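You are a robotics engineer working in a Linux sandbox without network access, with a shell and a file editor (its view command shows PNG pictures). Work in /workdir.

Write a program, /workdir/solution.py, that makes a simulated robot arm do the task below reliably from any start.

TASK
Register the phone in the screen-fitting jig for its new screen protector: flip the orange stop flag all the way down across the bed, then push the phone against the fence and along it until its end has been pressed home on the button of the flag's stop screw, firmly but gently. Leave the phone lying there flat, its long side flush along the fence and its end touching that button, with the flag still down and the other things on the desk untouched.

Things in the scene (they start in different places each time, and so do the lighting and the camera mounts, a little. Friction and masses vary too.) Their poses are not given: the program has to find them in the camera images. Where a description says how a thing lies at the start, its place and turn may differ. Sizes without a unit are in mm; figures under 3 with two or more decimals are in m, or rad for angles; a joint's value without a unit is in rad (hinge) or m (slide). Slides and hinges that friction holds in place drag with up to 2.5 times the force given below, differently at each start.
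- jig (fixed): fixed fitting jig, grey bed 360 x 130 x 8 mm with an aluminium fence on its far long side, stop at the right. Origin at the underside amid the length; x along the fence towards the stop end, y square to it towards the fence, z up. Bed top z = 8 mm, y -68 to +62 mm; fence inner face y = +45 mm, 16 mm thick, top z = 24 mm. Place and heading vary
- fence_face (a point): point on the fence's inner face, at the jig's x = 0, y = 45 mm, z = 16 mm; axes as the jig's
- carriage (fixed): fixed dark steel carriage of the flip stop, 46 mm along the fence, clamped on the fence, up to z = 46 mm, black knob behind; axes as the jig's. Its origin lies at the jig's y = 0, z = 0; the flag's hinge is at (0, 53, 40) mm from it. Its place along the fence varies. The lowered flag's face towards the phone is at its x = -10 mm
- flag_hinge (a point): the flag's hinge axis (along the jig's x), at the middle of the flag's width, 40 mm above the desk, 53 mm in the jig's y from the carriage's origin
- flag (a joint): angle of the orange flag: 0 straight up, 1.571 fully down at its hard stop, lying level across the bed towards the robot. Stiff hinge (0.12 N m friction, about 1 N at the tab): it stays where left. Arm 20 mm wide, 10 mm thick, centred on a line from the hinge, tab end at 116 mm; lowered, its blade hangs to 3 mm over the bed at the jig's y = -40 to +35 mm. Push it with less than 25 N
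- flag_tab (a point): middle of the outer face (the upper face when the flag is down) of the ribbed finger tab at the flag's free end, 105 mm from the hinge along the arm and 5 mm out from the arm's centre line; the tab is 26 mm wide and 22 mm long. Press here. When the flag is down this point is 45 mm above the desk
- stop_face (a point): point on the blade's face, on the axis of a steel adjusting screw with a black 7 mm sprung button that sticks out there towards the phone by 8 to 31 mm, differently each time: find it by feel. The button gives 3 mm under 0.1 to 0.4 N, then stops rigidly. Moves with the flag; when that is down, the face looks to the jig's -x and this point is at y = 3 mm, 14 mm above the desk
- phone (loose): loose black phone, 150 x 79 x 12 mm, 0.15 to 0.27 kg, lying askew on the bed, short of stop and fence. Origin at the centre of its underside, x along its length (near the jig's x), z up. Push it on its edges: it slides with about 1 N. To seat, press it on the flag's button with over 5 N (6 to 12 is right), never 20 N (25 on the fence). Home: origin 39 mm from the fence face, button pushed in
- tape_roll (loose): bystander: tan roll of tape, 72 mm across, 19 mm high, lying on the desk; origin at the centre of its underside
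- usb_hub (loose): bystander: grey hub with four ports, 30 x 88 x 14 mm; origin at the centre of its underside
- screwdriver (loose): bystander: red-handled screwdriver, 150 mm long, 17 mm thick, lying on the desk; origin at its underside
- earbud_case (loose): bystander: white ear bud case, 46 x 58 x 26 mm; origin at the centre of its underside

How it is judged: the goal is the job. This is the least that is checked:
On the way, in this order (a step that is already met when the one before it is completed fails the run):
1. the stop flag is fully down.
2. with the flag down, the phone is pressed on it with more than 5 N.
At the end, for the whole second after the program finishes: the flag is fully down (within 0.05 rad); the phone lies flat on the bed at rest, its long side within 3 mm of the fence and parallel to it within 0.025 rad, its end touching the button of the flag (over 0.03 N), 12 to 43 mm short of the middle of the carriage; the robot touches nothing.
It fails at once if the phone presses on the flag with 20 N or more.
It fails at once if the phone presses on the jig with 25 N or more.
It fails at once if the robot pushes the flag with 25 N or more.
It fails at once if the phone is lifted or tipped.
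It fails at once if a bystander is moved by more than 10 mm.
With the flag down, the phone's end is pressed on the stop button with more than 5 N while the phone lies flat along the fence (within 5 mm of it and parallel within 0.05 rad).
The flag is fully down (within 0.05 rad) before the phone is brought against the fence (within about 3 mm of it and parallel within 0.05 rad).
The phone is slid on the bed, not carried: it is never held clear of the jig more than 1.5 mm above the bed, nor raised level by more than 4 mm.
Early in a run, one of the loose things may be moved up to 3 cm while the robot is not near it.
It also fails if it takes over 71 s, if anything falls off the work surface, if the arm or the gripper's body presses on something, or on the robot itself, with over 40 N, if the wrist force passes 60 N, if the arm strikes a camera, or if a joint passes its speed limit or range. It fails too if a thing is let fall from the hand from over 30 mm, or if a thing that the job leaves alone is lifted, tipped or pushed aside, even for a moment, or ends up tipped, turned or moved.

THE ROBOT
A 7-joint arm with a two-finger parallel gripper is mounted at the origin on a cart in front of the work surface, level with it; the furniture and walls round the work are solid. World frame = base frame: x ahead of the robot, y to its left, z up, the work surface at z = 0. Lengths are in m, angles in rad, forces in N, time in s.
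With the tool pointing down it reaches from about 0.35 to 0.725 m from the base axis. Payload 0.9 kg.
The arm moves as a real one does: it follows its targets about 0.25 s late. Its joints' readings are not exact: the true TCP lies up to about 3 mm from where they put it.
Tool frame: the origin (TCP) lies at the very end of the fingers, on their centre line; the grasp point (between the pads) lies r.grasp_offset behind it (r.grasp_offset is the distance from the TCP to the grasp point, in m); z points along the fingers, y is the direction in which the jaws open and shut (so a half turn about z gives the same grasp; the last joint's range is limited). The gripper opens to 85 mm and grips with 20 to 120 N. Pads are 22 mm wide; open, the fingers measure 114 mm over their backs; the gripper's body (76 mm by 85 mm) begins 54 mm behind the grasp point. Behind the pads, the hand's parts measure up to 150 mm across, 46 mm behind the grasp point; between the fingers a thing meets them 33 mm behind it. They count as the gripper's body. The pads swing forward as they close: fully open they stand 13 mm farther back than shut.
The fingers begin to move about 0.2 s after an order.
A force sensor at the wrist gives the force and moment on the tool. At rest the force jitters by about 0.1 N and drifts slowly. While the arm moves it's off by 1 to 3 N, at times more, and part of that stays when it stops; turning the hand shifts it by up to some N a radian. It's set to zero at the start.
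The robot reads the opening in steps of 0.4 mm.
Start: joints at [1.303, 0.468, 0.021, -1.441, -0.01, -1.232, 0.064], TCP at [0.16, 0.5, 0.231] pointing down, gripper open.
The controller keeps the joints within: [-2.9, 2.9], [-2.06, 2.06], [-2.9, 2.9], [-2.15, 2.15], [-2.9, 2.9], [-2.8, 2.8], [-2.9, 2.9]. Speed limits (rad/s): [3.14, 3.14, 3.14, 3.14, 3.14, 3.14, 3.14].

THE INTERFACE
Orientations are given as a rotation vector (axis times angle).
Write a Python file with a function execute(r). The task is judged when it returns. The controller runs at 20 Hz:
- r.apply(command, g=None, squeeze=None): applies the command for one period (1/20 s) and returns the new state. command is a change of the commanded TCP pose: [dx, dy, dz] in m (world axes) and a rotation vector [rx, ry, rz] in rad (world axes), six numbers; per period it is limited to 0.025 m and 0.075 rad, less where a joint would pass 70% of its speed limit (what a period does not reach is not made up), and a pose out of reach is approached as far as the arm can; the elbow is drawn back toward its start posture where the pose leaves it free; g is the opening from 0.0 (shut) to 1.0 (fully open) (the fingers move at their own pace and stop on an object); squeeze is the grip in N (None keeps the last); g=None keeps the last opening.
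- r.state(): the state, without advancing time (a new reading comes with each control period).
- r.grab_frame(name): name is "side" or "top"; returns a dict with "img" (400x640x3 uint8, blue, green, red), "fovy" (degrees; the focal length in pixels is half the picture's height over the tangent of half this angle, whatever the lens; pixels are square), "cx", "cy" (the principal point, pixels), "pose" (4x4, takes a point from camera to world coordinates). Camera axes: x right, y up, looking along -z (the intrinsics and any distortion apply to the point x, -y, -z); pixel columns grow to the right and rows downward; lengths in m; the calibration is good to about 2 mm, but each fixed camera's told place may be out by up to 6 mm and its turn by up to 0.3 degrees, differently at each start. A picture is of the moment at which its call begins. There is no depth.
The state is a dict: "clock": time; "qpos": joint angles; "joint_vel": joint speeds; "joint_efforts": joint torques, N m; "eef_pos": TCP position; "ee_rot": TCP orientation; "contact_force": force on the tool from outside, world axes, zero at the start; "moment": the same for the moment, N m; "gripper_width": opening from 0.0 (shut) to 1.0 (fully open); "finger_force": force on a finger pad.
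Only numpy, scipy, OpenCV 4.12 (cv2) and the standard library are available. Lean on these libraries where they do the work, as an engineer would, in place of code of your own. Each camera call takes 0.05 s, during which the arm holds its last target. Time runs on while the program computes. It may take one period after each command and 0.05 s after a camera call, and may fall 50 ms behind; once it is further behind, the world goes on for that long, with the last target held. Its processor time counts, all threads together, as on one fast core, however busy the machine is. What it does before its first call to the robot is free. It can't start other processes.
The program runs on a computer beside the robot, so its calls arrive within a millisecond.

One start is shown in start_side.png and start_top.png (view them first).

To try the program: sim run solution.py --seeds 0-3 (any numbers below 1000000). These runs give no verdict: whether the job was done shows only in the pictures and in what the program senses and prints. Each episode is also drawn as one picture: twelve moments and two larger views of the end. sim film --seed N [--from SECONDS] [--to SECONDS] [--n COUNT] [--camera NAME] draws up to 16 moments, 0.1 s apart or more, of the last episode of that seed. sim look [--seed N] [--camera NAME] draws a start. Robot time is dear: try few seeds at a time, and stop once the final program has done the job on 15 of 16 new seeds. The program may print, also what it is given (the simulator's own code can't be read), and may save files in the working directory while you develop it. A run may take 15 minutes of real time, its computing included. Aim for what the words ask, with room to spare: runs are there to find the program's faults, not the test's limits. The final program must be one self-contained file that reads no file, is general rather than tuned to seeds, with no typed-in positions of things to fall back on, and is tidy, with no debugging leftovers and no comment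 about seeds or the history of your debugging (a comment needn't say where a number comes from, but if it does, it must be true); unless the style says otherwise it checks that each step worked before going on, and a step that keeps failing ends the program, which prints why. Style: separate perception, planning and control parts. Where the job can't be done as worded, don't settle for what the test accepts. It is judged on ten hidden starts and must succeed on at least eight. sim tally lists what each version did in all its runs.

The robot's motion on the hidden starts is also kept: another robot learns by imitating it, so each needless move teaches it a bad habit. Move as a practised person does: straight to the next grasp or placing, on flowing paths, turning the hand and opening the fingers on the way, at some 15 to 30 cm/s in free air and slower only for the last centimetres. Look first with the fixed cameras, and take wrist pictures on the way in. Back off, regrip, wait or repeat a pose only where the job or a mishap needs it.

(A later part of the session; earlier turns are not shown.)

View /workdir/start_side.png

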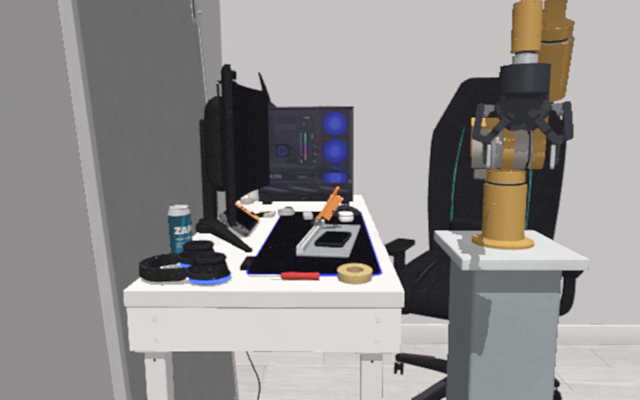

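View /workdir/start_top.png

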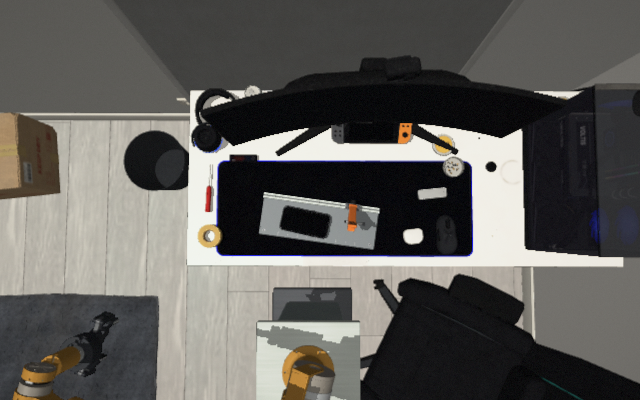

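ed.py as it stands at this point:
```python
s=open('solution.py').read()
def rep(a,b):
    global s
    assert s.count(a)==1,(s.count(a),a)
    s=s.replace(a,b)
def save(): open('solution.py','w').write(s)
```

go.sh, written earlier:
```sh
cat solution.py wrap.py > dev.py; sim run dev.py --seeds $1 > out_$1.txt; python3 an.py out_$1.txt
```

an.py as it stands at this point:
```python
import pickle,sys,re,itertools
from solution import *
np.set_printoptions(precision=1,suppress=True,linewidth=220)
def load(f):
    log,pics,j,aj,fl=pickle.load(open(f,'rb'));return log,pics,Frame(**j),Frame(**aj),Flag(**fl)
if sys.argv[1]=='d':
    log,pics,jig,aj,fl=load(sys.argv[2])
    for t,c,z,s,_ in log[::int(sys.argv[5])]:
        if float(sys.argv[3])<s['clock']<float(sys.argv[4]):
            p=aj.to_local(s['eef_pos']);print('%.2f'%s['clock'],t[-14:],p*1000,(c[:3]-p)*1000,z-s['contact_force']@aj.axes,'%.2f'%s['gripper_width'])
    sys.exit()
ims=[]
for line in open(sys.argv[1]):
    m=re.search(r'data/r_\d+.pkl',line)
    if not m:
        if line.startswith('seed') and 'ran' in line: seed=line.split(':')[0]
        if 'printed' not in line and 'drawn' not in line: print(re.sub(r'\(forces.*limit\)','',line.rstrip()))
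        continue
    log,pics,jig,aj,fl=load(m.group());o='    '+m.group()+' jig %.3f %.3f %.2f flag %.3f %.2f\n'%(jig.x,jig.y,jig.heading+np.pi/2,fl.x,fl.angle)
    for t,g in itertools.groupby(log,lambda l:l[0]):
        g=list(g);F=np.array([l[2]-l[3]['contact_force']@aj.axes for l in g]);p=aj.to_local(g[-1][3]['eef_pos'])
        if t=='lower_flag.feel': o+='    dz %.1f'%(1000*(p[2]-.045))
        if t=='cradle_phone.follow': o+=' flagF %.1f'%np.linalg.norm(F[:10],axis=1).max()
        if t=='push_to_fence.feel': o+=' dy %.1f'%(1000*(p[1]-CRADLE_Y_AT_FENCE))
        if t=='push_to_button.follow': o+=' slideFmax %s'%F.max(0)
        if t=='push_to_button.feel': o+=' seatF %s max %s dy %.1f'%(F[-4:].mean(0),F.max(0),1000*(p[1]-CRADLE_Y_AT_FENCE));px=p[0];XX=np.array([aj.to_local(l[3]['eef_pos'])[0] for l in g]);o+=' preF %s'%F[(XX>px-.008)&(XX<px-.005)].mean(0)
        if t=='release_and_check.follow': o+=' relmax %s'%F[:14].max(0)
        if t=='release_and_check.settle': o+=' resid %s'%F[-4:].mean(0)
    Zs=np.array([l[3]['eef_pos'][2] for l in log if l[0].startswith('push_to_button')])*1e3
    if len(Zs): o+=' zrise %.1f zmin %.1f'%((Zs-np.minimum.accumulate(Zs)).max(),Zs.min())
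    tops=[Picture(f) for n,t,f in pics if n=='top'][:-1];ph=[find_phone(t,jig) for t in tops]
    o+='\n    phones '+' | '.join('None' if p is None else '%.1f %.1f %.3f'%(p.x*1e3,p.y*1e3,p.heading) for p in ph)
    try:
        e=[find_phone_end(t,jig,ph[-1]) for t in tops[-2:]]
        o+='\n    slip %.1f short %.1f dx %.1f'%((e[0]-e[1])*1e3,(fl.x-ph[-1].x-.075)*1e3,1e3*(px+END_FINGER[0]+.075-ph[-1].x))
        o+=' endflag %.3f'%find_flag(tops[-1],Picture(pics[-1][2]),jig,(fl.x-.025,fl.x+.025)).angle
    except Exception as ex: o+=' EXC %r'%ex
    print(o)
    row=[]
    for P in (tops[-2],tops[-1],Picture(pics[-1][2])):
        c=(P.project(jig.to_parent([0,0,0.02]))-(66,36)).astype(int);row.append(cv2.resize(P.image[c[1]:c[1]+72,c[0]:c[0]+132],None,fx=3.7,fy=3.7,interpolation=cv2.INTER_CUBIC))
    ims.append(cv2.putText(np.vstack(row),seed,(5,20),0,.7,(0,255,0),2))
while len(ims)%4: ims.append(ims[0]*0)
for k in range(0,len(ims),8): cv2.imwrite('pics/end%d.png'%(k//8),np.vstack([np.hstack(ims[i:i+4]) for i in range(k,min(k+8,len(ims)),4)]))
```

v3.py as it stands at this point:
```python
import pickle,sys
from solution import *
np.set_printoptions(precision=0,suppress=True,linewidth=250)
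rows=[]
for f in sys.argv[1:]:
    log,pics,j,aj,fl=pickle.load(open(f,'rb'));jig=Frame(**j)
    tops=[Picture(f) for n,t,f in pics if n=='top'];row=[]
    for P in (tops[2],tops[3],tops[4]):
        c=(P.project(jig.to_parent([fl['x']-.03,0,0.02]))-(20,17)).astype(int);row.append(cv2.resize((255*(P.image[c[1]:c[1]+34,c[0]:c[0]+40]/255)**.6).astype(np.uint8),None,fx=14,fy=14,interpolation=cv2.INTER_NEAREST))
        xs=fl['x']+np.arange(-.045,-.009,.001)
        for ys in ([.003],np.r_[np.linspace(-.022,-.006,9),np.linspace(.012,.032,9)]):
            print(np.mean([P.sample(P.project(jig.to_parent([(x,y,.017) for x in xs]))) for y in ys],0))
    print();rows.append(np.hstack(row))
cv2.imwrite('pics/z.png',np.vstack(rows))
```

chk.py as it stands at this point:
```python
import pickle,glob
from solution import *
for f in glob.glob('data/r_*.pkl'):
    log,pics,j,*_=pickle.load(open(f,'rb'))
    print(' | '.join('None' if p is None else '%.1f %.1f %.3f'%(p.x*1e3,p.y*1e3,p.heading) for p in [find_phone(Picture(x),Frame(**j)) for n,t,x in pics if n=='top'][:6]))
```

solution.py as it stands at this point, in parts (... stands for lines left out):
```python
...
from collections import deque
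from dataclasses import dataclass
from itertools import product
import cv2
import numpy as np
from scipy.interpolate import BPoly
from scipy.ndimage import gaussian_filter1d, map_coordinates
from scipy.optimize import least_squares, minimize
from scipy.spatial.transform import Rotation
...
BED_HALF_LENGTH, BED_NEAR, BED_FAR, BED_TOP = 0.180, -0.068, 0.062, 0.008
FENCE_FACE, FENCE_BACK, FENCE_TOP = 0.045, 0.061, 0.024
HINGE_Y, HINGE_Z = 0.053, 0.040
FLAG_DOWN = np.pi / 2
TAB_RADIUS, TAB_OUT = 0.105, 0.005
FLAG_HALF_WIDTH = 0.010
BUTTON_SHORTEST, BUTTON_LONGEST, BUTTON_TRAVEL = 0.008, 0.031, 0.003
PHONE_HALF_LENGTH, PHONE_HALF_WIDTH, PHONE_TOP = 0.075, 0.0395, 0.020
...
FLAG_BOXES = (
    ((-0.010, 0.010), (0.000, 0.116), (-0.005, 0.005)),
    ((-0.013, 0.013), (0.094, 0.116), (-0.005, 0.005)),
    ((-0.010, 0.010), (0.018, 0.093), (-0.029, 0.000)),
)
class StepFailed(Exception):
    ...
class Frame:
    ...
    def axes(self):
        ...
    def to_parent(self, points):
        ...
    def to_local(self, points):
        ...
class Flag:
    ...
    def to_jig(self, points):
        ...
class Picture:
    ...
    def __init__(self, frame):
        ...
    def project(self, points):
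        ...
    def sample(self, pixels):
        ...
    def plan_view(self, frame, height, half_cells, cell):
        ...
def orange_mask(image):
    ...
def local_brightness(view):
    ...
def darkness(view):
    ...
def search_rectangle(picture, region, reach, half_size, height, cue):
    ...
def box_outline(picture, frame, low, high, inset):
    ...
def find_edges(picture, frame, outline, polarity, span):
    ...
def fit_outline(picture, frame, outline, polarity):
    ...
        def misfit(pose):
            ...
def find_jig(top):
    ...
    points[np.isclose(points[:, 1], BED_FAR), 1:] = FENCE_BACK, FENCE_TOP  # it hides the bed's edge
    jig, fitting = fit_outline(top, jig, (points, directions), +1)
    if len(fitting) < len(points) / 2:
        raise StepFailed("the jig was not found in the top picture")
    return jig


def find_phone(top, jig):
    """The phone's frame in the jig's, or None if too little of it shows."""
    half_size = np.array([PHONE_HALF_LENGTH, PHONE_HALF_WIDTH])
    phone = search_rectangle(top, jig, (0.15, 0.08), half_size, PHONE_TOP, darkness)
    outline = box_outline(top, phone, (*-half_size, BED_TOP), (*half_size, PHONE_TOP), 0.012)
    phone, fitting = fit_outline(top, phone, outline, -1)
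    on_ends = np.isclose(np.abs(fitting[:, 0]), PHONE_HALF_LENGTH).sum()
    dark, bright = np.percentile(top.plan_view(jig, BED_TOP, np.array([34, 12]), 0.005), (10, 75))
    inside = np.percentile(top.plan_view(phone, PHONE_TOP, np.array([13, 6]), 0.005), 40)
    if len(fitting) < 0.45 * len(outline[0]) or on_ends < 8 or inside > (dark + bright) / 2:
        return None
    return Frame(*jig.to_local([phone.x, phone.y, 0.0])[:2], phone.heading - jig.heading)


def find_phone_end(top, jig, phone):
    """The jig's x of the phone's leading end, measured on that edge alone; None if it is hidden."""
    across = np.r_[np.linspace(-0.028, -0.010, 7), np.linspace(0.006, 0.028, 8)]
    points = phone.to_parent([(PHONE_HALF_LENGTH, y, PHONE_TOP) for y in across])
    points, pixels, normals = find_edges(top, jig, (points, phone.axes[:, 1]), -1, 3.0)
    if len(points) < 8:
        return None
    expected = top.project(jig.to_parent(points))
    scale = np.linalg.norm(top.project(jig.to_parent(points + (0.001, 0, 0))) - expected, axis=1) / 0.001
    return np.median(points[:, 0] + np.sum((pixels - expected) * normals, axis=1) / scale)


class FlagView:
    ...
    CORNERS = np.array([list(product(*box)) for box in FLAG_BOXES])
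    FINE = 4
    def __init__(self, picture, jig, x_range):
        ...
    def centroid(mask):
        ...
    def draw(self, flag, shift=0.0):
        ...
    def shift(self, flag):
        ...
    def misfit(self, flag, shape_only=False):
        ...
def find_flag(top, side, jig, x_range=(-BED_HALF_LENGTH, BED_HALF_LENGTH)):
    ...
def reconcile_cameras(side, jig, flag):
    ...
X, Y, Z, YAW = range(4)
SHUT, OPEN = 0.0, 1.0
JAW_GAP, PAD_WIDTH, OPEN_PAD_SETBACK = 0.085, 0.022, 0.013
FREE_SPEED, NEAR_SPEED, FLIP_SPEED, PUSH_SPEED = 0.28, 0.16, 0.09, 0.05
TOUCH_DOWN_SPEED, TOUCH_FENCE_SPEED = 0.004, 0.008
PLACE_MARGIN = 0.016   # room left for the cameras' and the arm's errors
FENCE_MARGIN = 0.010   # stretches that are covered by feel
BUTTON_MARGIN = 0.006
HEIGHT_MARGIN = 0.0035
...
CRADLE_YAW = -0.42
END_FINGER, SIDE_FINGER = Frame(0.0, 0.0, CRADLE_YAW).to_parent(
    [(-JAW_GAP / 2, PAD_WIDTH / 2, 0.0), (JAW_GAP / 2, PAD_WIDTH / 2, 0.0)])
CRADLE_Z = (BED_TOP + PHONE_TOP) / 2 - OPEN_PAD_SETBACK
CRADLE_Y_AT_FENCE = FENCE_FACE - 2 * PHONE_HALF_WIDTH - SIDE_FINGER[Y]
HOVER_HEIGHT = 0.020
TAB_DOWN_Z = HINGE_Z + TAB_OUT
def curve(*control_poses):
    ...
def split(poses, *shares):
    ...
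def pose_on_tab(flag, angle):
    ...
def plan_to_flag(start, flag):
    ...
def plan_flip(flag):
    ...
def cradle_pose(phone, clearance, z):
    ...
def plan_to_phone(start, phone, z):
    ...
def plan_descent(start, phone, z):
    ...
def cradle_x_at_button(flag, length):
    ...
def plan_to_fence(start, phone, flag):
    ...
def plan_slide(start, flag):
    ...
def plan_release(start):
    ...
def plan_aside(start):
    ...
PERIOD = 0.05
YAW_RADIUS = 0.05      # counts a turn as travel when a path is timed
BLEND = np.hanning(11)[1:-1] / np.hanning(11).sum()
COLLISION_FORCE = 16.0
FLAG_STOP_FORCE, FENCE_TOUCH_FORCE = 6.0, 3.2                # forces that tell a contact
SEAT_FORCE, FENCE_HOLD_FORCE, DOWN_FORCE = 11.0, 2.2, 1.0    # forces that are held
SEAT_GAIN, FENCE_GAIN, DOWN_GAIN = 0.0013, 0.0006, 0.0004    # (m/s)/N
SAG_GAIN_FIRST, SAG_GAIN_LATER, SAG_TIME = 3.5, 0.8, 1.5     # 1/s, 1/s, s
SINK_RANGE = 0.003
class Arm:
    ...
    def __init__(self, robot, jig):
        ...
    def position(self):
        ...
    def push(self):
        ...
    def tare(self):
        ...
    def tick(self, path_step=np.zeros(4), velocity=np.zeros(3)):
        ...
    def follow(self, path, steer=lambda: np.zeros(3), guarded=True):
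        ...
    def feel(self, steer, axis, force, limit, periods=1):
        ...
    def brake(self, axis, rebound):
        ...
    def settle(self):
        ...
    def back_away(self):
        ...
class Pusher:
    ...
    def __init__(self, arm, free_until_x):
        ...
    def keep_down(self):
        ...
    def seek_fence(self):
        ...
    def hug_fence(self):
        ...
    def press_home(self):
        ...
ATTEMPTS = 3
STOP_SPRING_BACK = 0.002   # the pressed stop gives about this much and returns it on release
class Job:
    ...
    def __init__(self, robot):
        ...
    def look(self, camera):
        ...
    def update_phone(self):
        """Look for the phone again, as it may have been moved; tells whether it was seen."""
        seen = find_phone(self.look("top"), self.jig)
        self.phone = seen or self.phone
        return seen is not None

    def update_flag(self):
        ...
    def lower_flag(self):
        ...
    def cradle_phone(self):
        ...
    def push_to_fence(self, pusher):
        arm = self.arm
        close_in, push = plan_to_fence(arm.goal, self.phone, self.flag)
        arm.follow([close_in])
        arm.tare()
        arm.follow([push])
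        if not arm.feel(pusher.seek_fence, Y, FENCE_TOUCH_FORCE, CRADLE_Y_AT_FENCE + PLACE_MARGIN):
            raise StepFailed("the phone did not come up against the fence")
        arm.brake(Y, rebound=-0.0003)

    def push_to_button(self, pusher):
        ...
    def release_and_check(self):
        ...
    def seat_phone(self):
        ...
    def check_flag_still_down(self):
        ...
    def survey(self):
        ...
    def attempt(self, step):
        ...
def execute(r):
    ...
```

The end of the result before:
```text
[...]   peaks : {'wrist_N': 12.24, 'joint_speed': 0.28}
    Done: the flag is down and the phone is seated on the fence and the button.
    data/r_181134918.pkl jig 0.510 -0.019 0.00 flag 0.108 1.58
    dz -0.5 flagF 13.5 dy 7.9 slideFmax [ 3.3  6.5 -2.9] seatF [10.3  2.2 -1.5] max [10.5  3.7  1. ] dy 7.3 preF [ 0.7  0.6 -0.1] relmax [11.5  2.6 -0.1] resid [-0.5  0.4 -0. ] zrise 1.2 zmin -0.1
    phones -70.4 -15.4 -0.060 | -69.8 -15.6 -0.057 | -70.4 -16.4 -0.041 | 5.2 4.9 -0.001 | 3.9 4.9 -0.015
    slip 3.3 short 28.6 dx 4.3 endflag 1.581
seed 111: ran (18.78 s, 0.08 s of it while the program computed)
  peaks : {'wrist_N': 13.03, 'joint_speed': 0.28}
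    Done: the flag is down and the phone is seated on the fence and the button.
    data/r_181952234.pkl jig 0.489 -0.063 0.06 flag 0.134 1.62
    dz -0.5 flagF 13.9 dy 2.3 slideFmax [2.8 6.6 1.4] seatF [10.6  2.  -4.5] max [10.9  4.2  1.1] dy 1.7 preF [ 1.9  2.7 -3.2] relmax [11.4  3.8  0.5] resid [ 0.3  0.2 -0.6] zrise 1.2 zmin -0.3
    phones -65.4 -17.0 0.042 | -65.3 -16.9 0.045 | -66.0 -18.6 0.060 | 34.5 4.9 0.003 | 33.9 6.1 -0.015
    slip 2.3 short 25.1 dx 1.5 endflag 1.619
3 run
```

```bash
cd /workdir; cat > v4.py <<'E'
import pickle,sys,re
from solution import *
np.set_printoptions(precision=1,suppress=True,linewidth=250)
def cross(v,xs,lo,hi):
    h=(lo+hi)/2;k=np.argmax(v>h);return xs[k-1]+(xs[k]-xs[k-1])*(h-v[k-1])/(v[k]-v[k-1])
rows=[]
for f in re.findall(r'data/r_\d+.pkl',''.join(open(a).read() for a in sys.argv[1:])):
    log,pics,j,aj,fl=pickle.load(open(f,'rb'));jig=Frame(**j)
    T=[Picture(f) for n,t,f in pics if n=='top'];P=T[-1];ph=find_phone(P,jig)
    S=lambda P,pts:P.sample(P.project(jig.to_parent(np.array(pts))))
    ys=np.arange(.036,.052,.0002);far=[]
    for x0 in(-.045,0,.045):
        v=np.mean([S(P,[(ph.x+x0+d,y,.02) for y in ys]) for d in np.linspace(-.018,.018,19)],0);far.append(1e3*cross(v,ys,v[0],v.max()))
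    xs=np.arange(ph.x+.064,min(ph.x+.084,fl['x']-.011),.0002)
    b=S(T[2],[(x,.003,.0165) for x in xs]);k=np.argmin(b[xs<ph.x+.079]);tip=cross(-b,xs,-b[0],-b[k])
    v=np.mean([S(P,[(x,y,.017) for x in xs]) for y in np.r_[np.linspace(-.014,-.006,5),np.linspace(.012,.02,5)]],0)
    print(f,'far edge',np.array(far),'slope %.3f'%((far[2]-far[0])/90),'end-tip %.1f'%(1e3*(cross(v,xs,v[0],v.max())-tip)),'dip %.0f'%(b[0]-b[k]))
    rows.append(np.flipud(P.plan_view(jig,.02,np.array([380,140]),.0005)))
cv2.imwrite('pics/z.png',np.uint8(255*(np.vstack(rows[:3])/255)**.7))
E
python3 v4.py out_108,110,111.txt out_100-105.txt
```

View /workdir/pics/z.png

```text
data/r_180138652.pkl far edge [43.9 43.9 43.9] slope -0.001 end-tip 3.8 dip 93
data/r_181134918.pkl far edge [44.5 43.5 44.1] slope -0.005 end-tip 2.3 dip 61
data/r_181952234.pkl far edge [43.8 44.  43.8] slope 0.000 end-tip 3.1 dip 57
data/r_181716696.pkl far edge [43.9 44.  43.7] slope -0.002 end-tip 4.8 dip 51
data/r_185173320.pkl far edge [44.3 43.7 43. ] slope -0.015 end-tip 0.5 dip 103
data/r_185397030.pkl far edge [43.7 43.9 44. ] slope 0.003 end-tip 5.0 dip 76
data/r_182178192.pkl far edge [43.7 43.8 43.7] slope -0.000 end-tip 4.0 dip 88
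data/r_177657003.pkl far edge [43.6 43.7 43.6] slope 0.000 end-tip 3.4 dip 88
data/r_185186391.pkl far edge [43.3 44.3 43.4] slope 0.001 end-tip 3.5 dip 93
```

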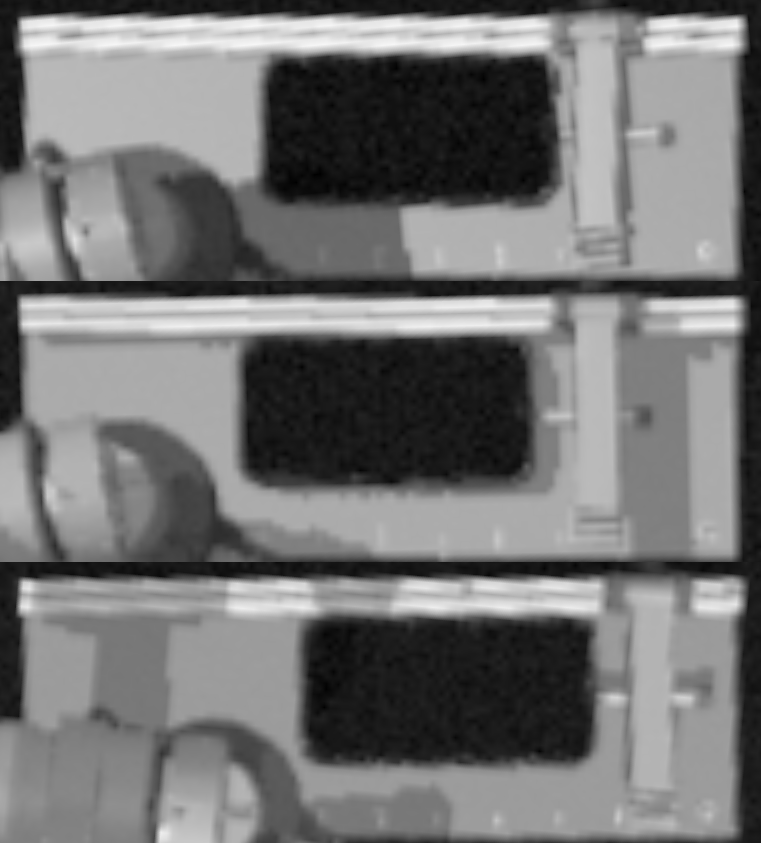

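```bash
cd /workdir; md5sum solution.py; sh go.sh 200-207; python3 v4.py out_200-207.txt
```

View /workdir/pics/end0.png

```text
18ee6311afd088ac668710199af443ae  solution.py
seed 200: ran (17.91 s, 0.06 s of it while the program computed)
  peaks : {'wrist_N': 12.17, 'joint_speed': 0.29}
    Done: the flag is down and the phone is seated on the fence and the button.
    data/r_182253255.pkl jig 0.483 -0.012 -0.14 flag 0.124 1.57
    dz -0.4 flagF 11.2 dy 6.6 slideFmax [2.7 6.4 1.2] seatF [10.6  2.6 -0.9] max [10.8  2.9  0.7] dy 6.3 preF [ 0.6  1.6 -0.6] relmax [11.6  2.6  1.6] resid [-0.8  0.1 -0.1] zrise 0.6 zmin 0.7
    phones -72.8 -15.8 -0.041 | -72.7 -15.8 -0.039 | -73.2 -16.5 -0.041 | 14.5 4.8 0.007 | 13.9 5.6 0.005
    slip 2.0 short 34.9 dx 0.4 endflag 1.579
seed 201: ran (19.32 s, 0.07 s of it while the program computed)
  peaks : {'wrist_N': 12.69, 'joint_speed': 0.27}
    Done: the flag is down and the phone is seated on the fence and the button.
    data/r_184270466.pkl jig 0.562 -0.022 0.04 flag 0.130 1.61
    dz -0.6 flagF 12.7 dy 1.8 slideFmax [2.3 6.8 1.8] seatF [10.7  3.8 -1.6] max [11.   4.2  2.5] dy 0.7 preF [1.1 0.7 0.5] relmax [11.7  6.6  0.8] resid [ 0.2 -0.5  0.5] zrise 0.7 zmin -0.7
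    phones -43.7 -9.1 0.006 | -43.0 -9.1 0.003 | -44.8 -9.8 0.001 | 47.5 41.6 -0.042 | 40.1 5.3 -0.009
    slip 0.3 short 14.8 dx 9.0 endflag 1.603
seed 202: ran (18.53 s, 0.08 s of it while the program computed)
  peaks : {'wrist_N': 12.57, 'joint_speed': 0.26}
    Done: the flag is down and the phone is seated on the fence and the button.
    data/r_185032931.pkl jig 0.555 -0.102 0.08 flag 0.112 1.67
    dz -0.6 flagF 12.8 dy 1.4 slideFmax [3.6 5.9 0.6] seatF [10.6  2.9 -4.7] max [10.8  4.   2.1] dy 0.6 preF [1.4 1.1 0.6] relmax [11.2  6.1 -1.4] resid [ 0.1 -0.1 -0.4] zrise 1.8 zmin -0.3
    phones -68.4 -9.3 0.054 | -68.5 -9.4 0.057 | -69.0 -10.1 0.064 | 29.8 53.5 -0.086 | 11.3 5.5 0.004
    slip 2.0 short 25.9 dx 5.2 endflag 1.674
seed 203: ran (18.4 s)
  peaks : {'wrist_N': 12.58, 'joint_speed': 0.3}
    Done: the flag is down and the phone is seated on the fence and the button.
    data/r_181895658.pkl jig 0.495 -0.033 -0.12 flag 0.112 1.59
    dz -0.5 flagF 13.6 dy 10.9 slideFmax [ 4.   6.9 -1.8] seatF [10.4  2.9 -0.9] max [10.7  4.1  0.7] dy 10.2 preF [ 1.5  1.6 -1.7] relmax [11.2  3.   1.6] resid [-0.3 -0.3 -0.3] zrise 0.8 zmin -0.4
    phones -48.8 -6.8 -0.070 | -77.3 -2.0 -0.149 | -49.4 -9.3 -0.045 | 3.2 5.0 0.003 | 2.9 5.8 -0.003
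    slip 1.7 short 34.2 dx 12.7 endflag 1.589
seed 204: ran (17.32 s, 0.07 s of it while the program computed)
  peaks : {'wrist_N': 11.23, 'joint_speed': 0.31}
    Done: the flag is down and the phone is seated on the fence and the button.
    data/r_179385916.pkl jig 0.481 -0.028 -0.12 flag 0.096 1.56
    dz -0.4 flagF 10.6 dy 1.8 slideFmax [-0.1  5.7 -2.3] seatF [10.9  2.7 -1.5] max [11.1  5.2  1. ] dy 1.4 preF [ 1.2  1.1 -0.7] relmax [11.5  3.1  1.2] resid [ 0.   0.6 -0.4] zrise 0.7 zmin 0.2
    phones -40.4 -9.1 -0.086 | -39.5 -11.2 -0.081 | -41.8 -11.0 -0.050 | 1.5 4.7 0.004 | 1.0 5.2 0.003
    slip 1.7 short 19.8 dx 2.6 endflag 1.558
seed 205: ran (17.17 s, 0.07 s of it while the program computed)
  peaks : {'wrist_N': 13.84, 'joint_speed': 0.3}
    Done: the flag is down and the phone is seated on the fence and the button.
    data/r_179750371.pkl jig 0.475 -0.077 -0.14 flag 0.116 1.59
    dz -0.5 flagF 14.6 dy 2.0 slideFmax [2.3 6.3 1.4] seatF [10.9  3.5 -1.7] max [11.2  3.7  2.1] dy 1.4 preF [ 1.7  2.2 -0. ] relmax [11.5  3.3  1.5] resid [0.5 0.6 0.9] zrise 0.6 zmin -0.8
    phones -60.8 -6.9 0.025 | -60.6 -7.6 0.043 | -61.4 -9.0 0.027 | 8.1 4.7 0.004 | 7.4 5.2 -0.003
    slip 2.4 short 34.0 dx 6.5 endflag 1.582
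seed 206: ran (19.52 s, 0.07 s of it while the program computed)
  peaks : {'wrist_N': 11.94, 'joint_speed': 0.27}
    Done: the flag is down and the phone is seated on the fence and the button.
    data/r_184859362.pkl jig 0.553 -0.090 -0.07 flag 0.140 1.56
    dz -0.6 flagF 5.7 dy 5.3 slideFmax [4.4 6.7 1. ] seatF [10.5  4.4 -3.5] max [10.6  4.4  0.9] dy 4.3 preF [ 2.4  2.1 -0.2] relmax [11.1  4.9 -0.2] resid [ 0.9  0.1 -0.8] zrise 0.7 zmin -0.6
    phones -53.9 -9.6 0.072 | -53.7 -9.6 0.077 | None | None | 41.5 4.8 -0.005
    slip 1.5 short 23.4 dx 10.2 endflag 1.550
seed 207: ran (17.68 s, 0.08 s of it while the program computed)
  peaks : {'wrist_N': 13.56, 'joint_speed': 0.29}
    Done: the flag is down and the phone is seated on the fence and the button.
    data/r_179762359.pkl jig 0.507 0.037 0.04 flag 0.136 1.60
    dz -0.5 flagF 14.3 dy 2.7 slideFmax [2.3 7.1 1. ] seatF [10.7  3.1 -1.4] max [11.1  3.9  0.7] dy 1.7 preF [ 1.5  2.7 -0.8] relmax [11.4  3.4  0.8] resid [-0.1  0.2 -0.1] zrise 0.7 zmin -0.5
    phones -53.9 -8.5 0.024 | -54.4 -8.5 0.028 | -53.3 -9.0 0.036 | 32.4 4.9 0.005 | 29.2 5.3 -0.001
    slip 1.2 short 31.5 dx 8.0 endflag 1.603
8 run
data/r_182253255.pkl far edge [43.9 44.1 44. ] slope 0.001 end-tip 3.8 dip 97
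data/r_184270466.pkl far edge [44.3 44.4 43.9] slope -0.004 end-tip 1.9 dip 117
data/r_185032931.pkl far edge [44.  44.  43.9] slope -0.001 end-tip 3.0 dip 94
data/r_181895658.pkl far edge [44.3 44.3 43.9] slope -0.003 end-tip 3.4 dip 65
data/r_179385916.pkl far edge [43.9 43.8 43.7] slope -0.003 end-tip 2.9 dip 79
data/r_179750371.pkl far edge [43.9 43.7 43.8] slope -0.001 end-tip 3.3 dip 66
data/r_184859362.pkl far edge [43.5 43.6 43.4] slope -0.001 end-tip 12.4 dip 65
data/r_179762359.pkl far edge [44.  43.9 44.4] slope 0.004 end-tip 4.8 dip 88
```

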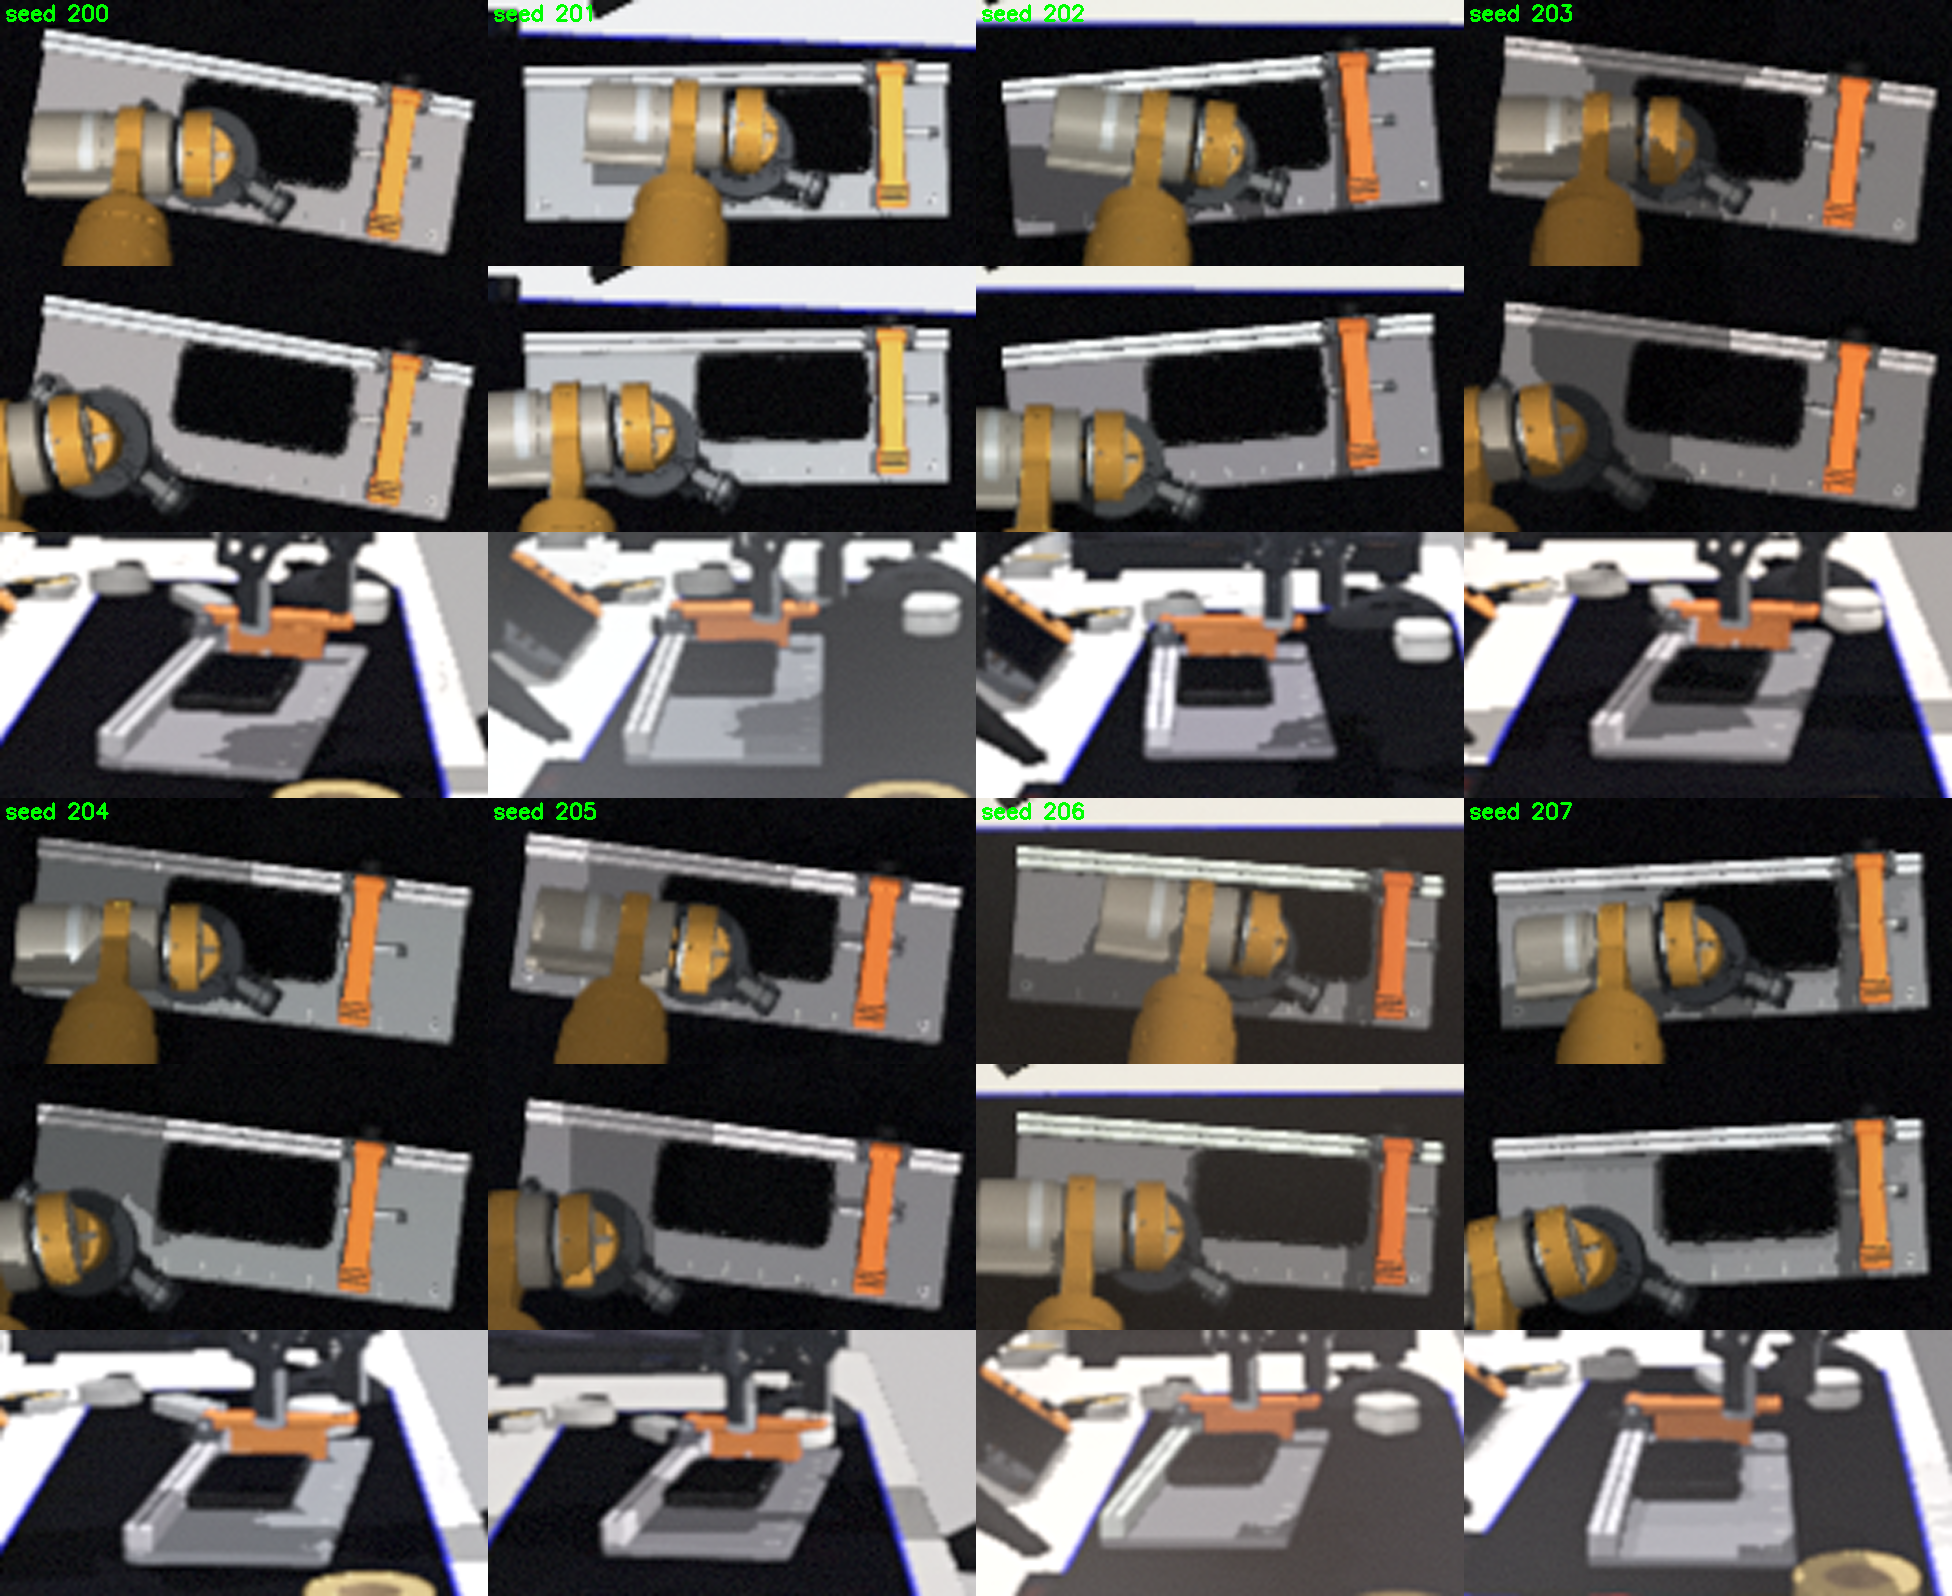

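```bash
cd /workdir; python3 - <<'E'
import ed
from ed import rep,save
i=ed.s.index("def find_phone(top");j=ed.s.index("def find_phone_end")
ed.s=ed.s[:i]+'''def find_phone(top, jig, last_seen=None):
    """The phone's frame in the jig's, or None if too little of it shows.

    The arm and its shadow can mislead the search, so the place where the phone
    was last seen is tried too, and the fit with the most edge to show wins.
    """
    half_size = np.array([PHONE_HALF_LENGTH, PHONE_HALF_WIDTH])
    guesses = [search_rectangle(top, jig, (0.15, 0.08), half_size, PHONE_TOP, darkness)]
    if last_seen:
        guesses.append(Frame(*jig.to_parent([last_seen.x, last_seen.y, 0.0])[:2], jig.heading + last_seen.heading))
    dark, bright = np.percentile(top.plan_view(jig, BED_TOP, np.array([34, 12]), 0.005), (10, 75))
    best, best_share = None, 0.45
    for guess in guesses:
        outline = box_outline(top, guess, (*-half_size, BED_TOP), (*half_size, PHONE_TOP), 0.012)
        fit, fitting = fit_outline(top, guess, outline, -1)
        phone = Frame(*jig.to_local([fit.x, fit.y, 0.0])[:2], fit.heading - jig.heading)
        share = len(fitting) / len(outline[0])
        end_shows = np.isclose(np.abs(fitting[:, 0]), PHONE_HALF_LENGTH).sum() >= 8
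        is_dark = np.percentile(top.plan_view(fit, PHONE_TOP, np.array([13, 6]), 0.005), 40) < (dark + bright) / 2
        before_fence = phone.y + PHONE_HALF_WIDTH < HINGE_Y
        if share > best_share and end_shows and is_dark and before_fence:
            best, best_share = phone, share
    return best


'''+ed.s[j:]
rep("< HINGE_Y","< (FENCE_FACE + FENCE_BACK) / 2")
rep('find_phone(self.look("top"), self.jig)','find_phone(self.look("top"), self.jig, self.phone)')
rep('''        if not arm.feel(pusher.seek_fence, Y, FENCE_TOUCH_FORCE, CRADLE_Y_AT_FENCE + PLACE_MARGIN):''','''        farthest = CRADLE_Y_AT_FENCE + PLACE_MARGIN + FENCE_MARGIN
        if not arm.feel(pusher.seek_fence, Y, FENCE_TOUCH_FORCE, farthest):''')
save()
E
cat > chk.py <<'E'
import pickle,glob,time
from solution import *
E=[];M=[];tt=[]
for f in glob.glob('data/r_*.pkl'):
    log,pics,j,*_=pickle.load(open(f,'rb'));j=Frame(**j);T=[Picture(x) for n,t,x in pics if n=='top']
    p=find_phone(T[0],j);err=lambda q:np.nan if q is None else 1e3*np.hypot(q.x-p.x,q.y-p.y)
    t=time.process_time();E.append([err(find_phone(T[k],j,p)) for k in(1,2)]);tt.append((time.process_time()-t)/2)
    for a in np.arange(8)*np.pi/4:
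      for d in(.012,.03):
        q=Frame(p.x+d*np.cos(a),p.y+d*np.sin(a),p.heading)
        for k in(1,2): q=find_phone(T[k],j,q) or q
        M.append(err(q))
print(len(E),'runs; max err',np.nanmax(E,0),'unseen',np.isnan(E).sum(0),'t',np.mean(tt));print('stale prior: worst',np.sort(M)[-8:].round(1),len(M))
E
python3 chk.py; python3 -m pyflakes solution.py 2>&1|head -3; awk 'length>120' solution.py
```

```text
32 runs; max err [1.53916067 2.68680643] unseen [0 0] t 0.02591691523437504
stale prior: worst [2.6 2.6 2.6 2.6 2.6 2.6 2.6 2.6] 512
```

```bash
cd /workdir; md5sum solution.py; sed -i 's/ph=\[find_phone(t,jig) for t in tops\]/p0=find_phone(tops[0],jig);ph=[find_phone(t,jig,p0) for t in tops[:3]]+[find_phone(tops[-1],jig)]/' an.py; sh go.sh 300-307; python3 v4.py out_300-307.txt
```

View /workdir/pics/end0.png

```text
362b838d38d9679c3b57acf4450ad7ef  solution.py
seed 300: ran (17.42 s, 0.07 s of it while the program computed)
  peaks : {'wrist_N': 12.89, 'joint_speed': 0.31}
    Done: the flag is down and the phone is seated on the fence and the button.
    data/r_183175404.pkl jig 0.456 -0.049 -0.11 flag 0.134 1.62
    dz -0.4 flagF 13.8 dy 5.5 slideFmax [3.  6.5 1.7] seatF [10.7  3.  -1.5] max [11.1  3.2  0.4] dy 5.0 preF [ 1.9  2.2 -1.3] relmax [11.5  2.9  1.2] resid [ 0.4  0.7 -1.1] zrise 0.7 zmin 0.4
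    phones -57.3 -14.0 -0.012 | -57.4 -14.0 -0.012 | -57.3 -14.5 -0.002 | 21.6 4.9 -0.000
    slip 1.9 short 37.1 dx 5.6 endflag 1.611
seed 301: ran (17.32 s, 0.07 s of it while the program computed)
  peaks : {'wrist_N': 15.74, 'joint_speed': 0.29}
    Done: the flag is down and the phone is seated on the fence and the button.
    data/r_182533747.pkl jig 0.476 0.021 0.19 flag 0.140 1.60
    dz -0.5 flagF 13.7 dy 2.1 slideFmax [2.  3.1 1.1] seatF [11.1  4.5 -9.8] max [11.3  5.   1.2] dy 3.0 preF [1.  2.5 0.4] relmax [12.   5.6 -2.7] resid [ 0.3  1.2 -1. ] zrise 0.6 zmin -0.5
    phones -82.2 -6.4 0.126 | -82.3 -6.4 0.126 | -82.0 -7.0 0.134 | 35.9 5.0 -0.006
    slip 2.1 short 29.1 dx -3.5 endflag 1.594
seed 302: ran (17.09 s, 0.09 s of it while the program computed)
  peaks : {'wrist_N': 12.87, 'joint_speed': 0.29}
    Stopped: the orange patch over the jig does not look like the flag.
    data/r_182745756.pkl jig 0.488 -0.069 0.03 flag 0.104 0.45
    dz -0.5 flagF 13.7 dy -2.1 slideFmax [ 2.4  6.1 -3.1] seatF [10.7  4.2 -3.4] max [11.1  4.5  1.4] dy -3.0 preF [ 1.9  2.1 -0.1] relmax [12.   5.8  0.1] resid [-0.1 -0.3 -1.1] zrise 0.7 zmin -0.5
    phones -44.7 -7.6 0.103 | -43.9 -7.4 0.101 | -46.0 -8.6 0.097 | 10.8 5.8 -0.007
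    slip 3.2 short 17.8 dx 3.0 EXC StepFailed('the orange patch over the jig does not look like the flag')
seed 303: ran (18.36 s, 0.06 s of it while the program computed)
  peaks : {'wrist_N': 13.71, 'joint_speed': 0.27}
    Done: the flag is down and the phone is seated on the fence and the button.
    data/r_182626810.pkl jig 0.546 -0.128 -0.10 flag 0.136 1.58
    dz -0.6 flagF 6.0 dy 0.2 slideFmax [4.2 6.6 1.9] seatF [10.4  3.3 -7.6] max [10.6  5.7  1.9] dy -0.2 preF [ 2.1  2.1 -2.3] relmax [10.8  4.5 -2.4] resid [ 1.  -0.1 -0.4] zrise 0.7 zmin -1.0
    phones -67.6 -17.5 -0.057 | -67.5 -17.6 -0.056 | -68.5 -18.4 -0.061 | 32.9 4.6 -0.003
    slip 1.4 short 28.5 dx 6.0 endflag 1.585
seed 304: ran (47.28 s, 0.18 s of it while the program computed)
  peaks : {'wrist_N': 13.06, 'joint_speed': 0.3}
    Trying again: the phone lies short of the stop button.
    Trying again: the phone lies short of the stop button.
    Stopped: the phone lies short of the stop button.
    data/r_181070197.pkl jig 0.480 -0.017 0.06 flag 0.107 1.63
    dz -0.5 flagF 14.6 dy 4.4 slideFmax [3.7 6.4 0.2] seatF [10.5  2.6 -0.6] max [10.6  4.4  2.3] dy 3.3 preF [3.  2.2 0.4] relmax [11.   2.7  0.5] resid [ 0.1 -0.  -0.4] flagF 1.4 dy 4.3 slideFmax [ 1.4  5.7 -2.7] seatF [11.1  4.3 -2.3] max [11.5  5.5  1.1] dy 3.3 preF [3.7 3.  0.7] relmax [12.   5.4  0.8] resid [-0.1 -0.4 -0. ] flagF 1.4 dy 4.2 slideFmax [ 3.4  4.5 -1.8] seatF [10.9  4.4 -2.6] max [11.3  4.8  0.9] dy 3.4 preF [4.  3.2 0.2] relmax [11.1  4.6  1.5] resid [ 0.  -0.1  0. ] zrise 2.6 zmin -1.8
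    phones -62.6 -20.6 -0.078 | -62.4 -20.5 -0.075 | -62.7 -20.8 -0.081 | 22.4 4.6 -0.001
    slip -8.2 short 9.3 dx 4.8 endflag 1.633
seed 305: ran (19.15 s, 0.1 s of it while the program computed)
  peaks : {'wrist_N': 12.56, 'joint_speed': 0.29}
    Done: the flag is down and the phone is seated on the fence and the button.
    data/r_181542253.pkl jig 0.523 0.012 0.02 flag 0.099 1.60
    dz -0.5 flagF 13.4 dy 2.0 slideFmax [3.1 6.9 1.1] seatF [10.7  3.  -1.5] max [10.8  3.4  1.4] dy 1.3 preF [2.  2.1 0.2] relmax [11.6  3.   0.8] resid [-0.   0.1 -0.1] zrise 0.8 zmin -0.5
    phones -70.9 -10.9 -0.011 | -70.2 -10.8 -0.008 | -71.4 -11.7 -0.016 | 9.6 4.4 0.007
    slip -0.0 short 14.9 dx 12.0 endflag 1.604
seed 306: ran (20.22 s, 0.07 s of it while the program computed)
  peaks : {'wrist_N': 12.36, 'joint_speed': 0.26}
    Done: the flag is down and the phone is seated on the fence and the button.
    data/r_182278297.pkl jig 0.547 -0.054 0.16 flag 0.143 1.59
    dz -0.6 flagF 12.7 dy 1.6 slideFmax [3.1 6.5 1.9] seatF [10.5  2.6 -3.4] max [10.8  4.6  0.1] dy 0.5 preF [ 1.3  2.7 -1.6] relmax [11.1  5.3 -0. ] resid [-0.5  0.2 -0.1] zrise 1.7 zmin -0.4
    phones -74.3 -14.1 0.089 | -74.3 -14.1 0.088 | -74.8 -14.6 0.092 | 50.0 4.7 -0.005 EXC TypeError("unsupported operand type(s) for -: 'NoneType' and 'float'")
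seed 307: ran (19.07 s, 0.12 s of it while the program computed)
  peaks : {'wrist_N': 12.48, 'joint_speed': 0.3}
    Done: the flag is down and the phone is seated on the fence and the button.
    data/r_184599417.pkl jig 0.491 0.044 0.18 flag 0.107 1.63
    dz -0.5 flagF 12.9 dy -0.0 slideFmax [3.7 6.3 0.5] seatF [10.3  3.6 -3.2] max [10.5  4.2  1. ] dy -0.7 preF [3.2 2.2 0.2] relmax [10.8  3.   0.6] resid [-0.3 -0.6 -0.9] zrise 0.7 zmin -1.0
    phones -65.9 -19.9 0.090 | -65.3 -19.8 0.098 | -66.4 -20.8 0.107 | 14.4 5.6 -0.004
    slip 0.1 short 17.5 dx 13.7 endflag 1.602
8 run
data/r_183175404.pkl far edge [43.8 44.1 43.7] slope -0.001 end-tip 5.0 dip 72
data/r_182533747.pkl far edge [44.  44.  44.1] slope 0.001 end-tip 5.2 dip 42
data/r_182745756.pkl far edge [43.5 44.  44. ] slope 0.005 end-tip 1.3 dip 124
data/r_182626810.pkl far edge [43.8 43.9 43.5] slope -0.004 end-tip 4.0 dip 109
data/r_181070197.pkl far edge [43.9 44.  44. ] slope 0.001 end-tip 3.9 dip 70
data/r_181542253.pkl far edge [43.2 43.3 43.2] slope -0.000 end-tip 1.3 dip 128
data/r_182278297.pkl far edge [43.9 43.7 43.4] slope -0.005 end-tip 3.6 dip 77
data/r_184599417.pkl far edge [44. 44. 44.] slope -0.001 end-tip 3.1 dip 67
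```

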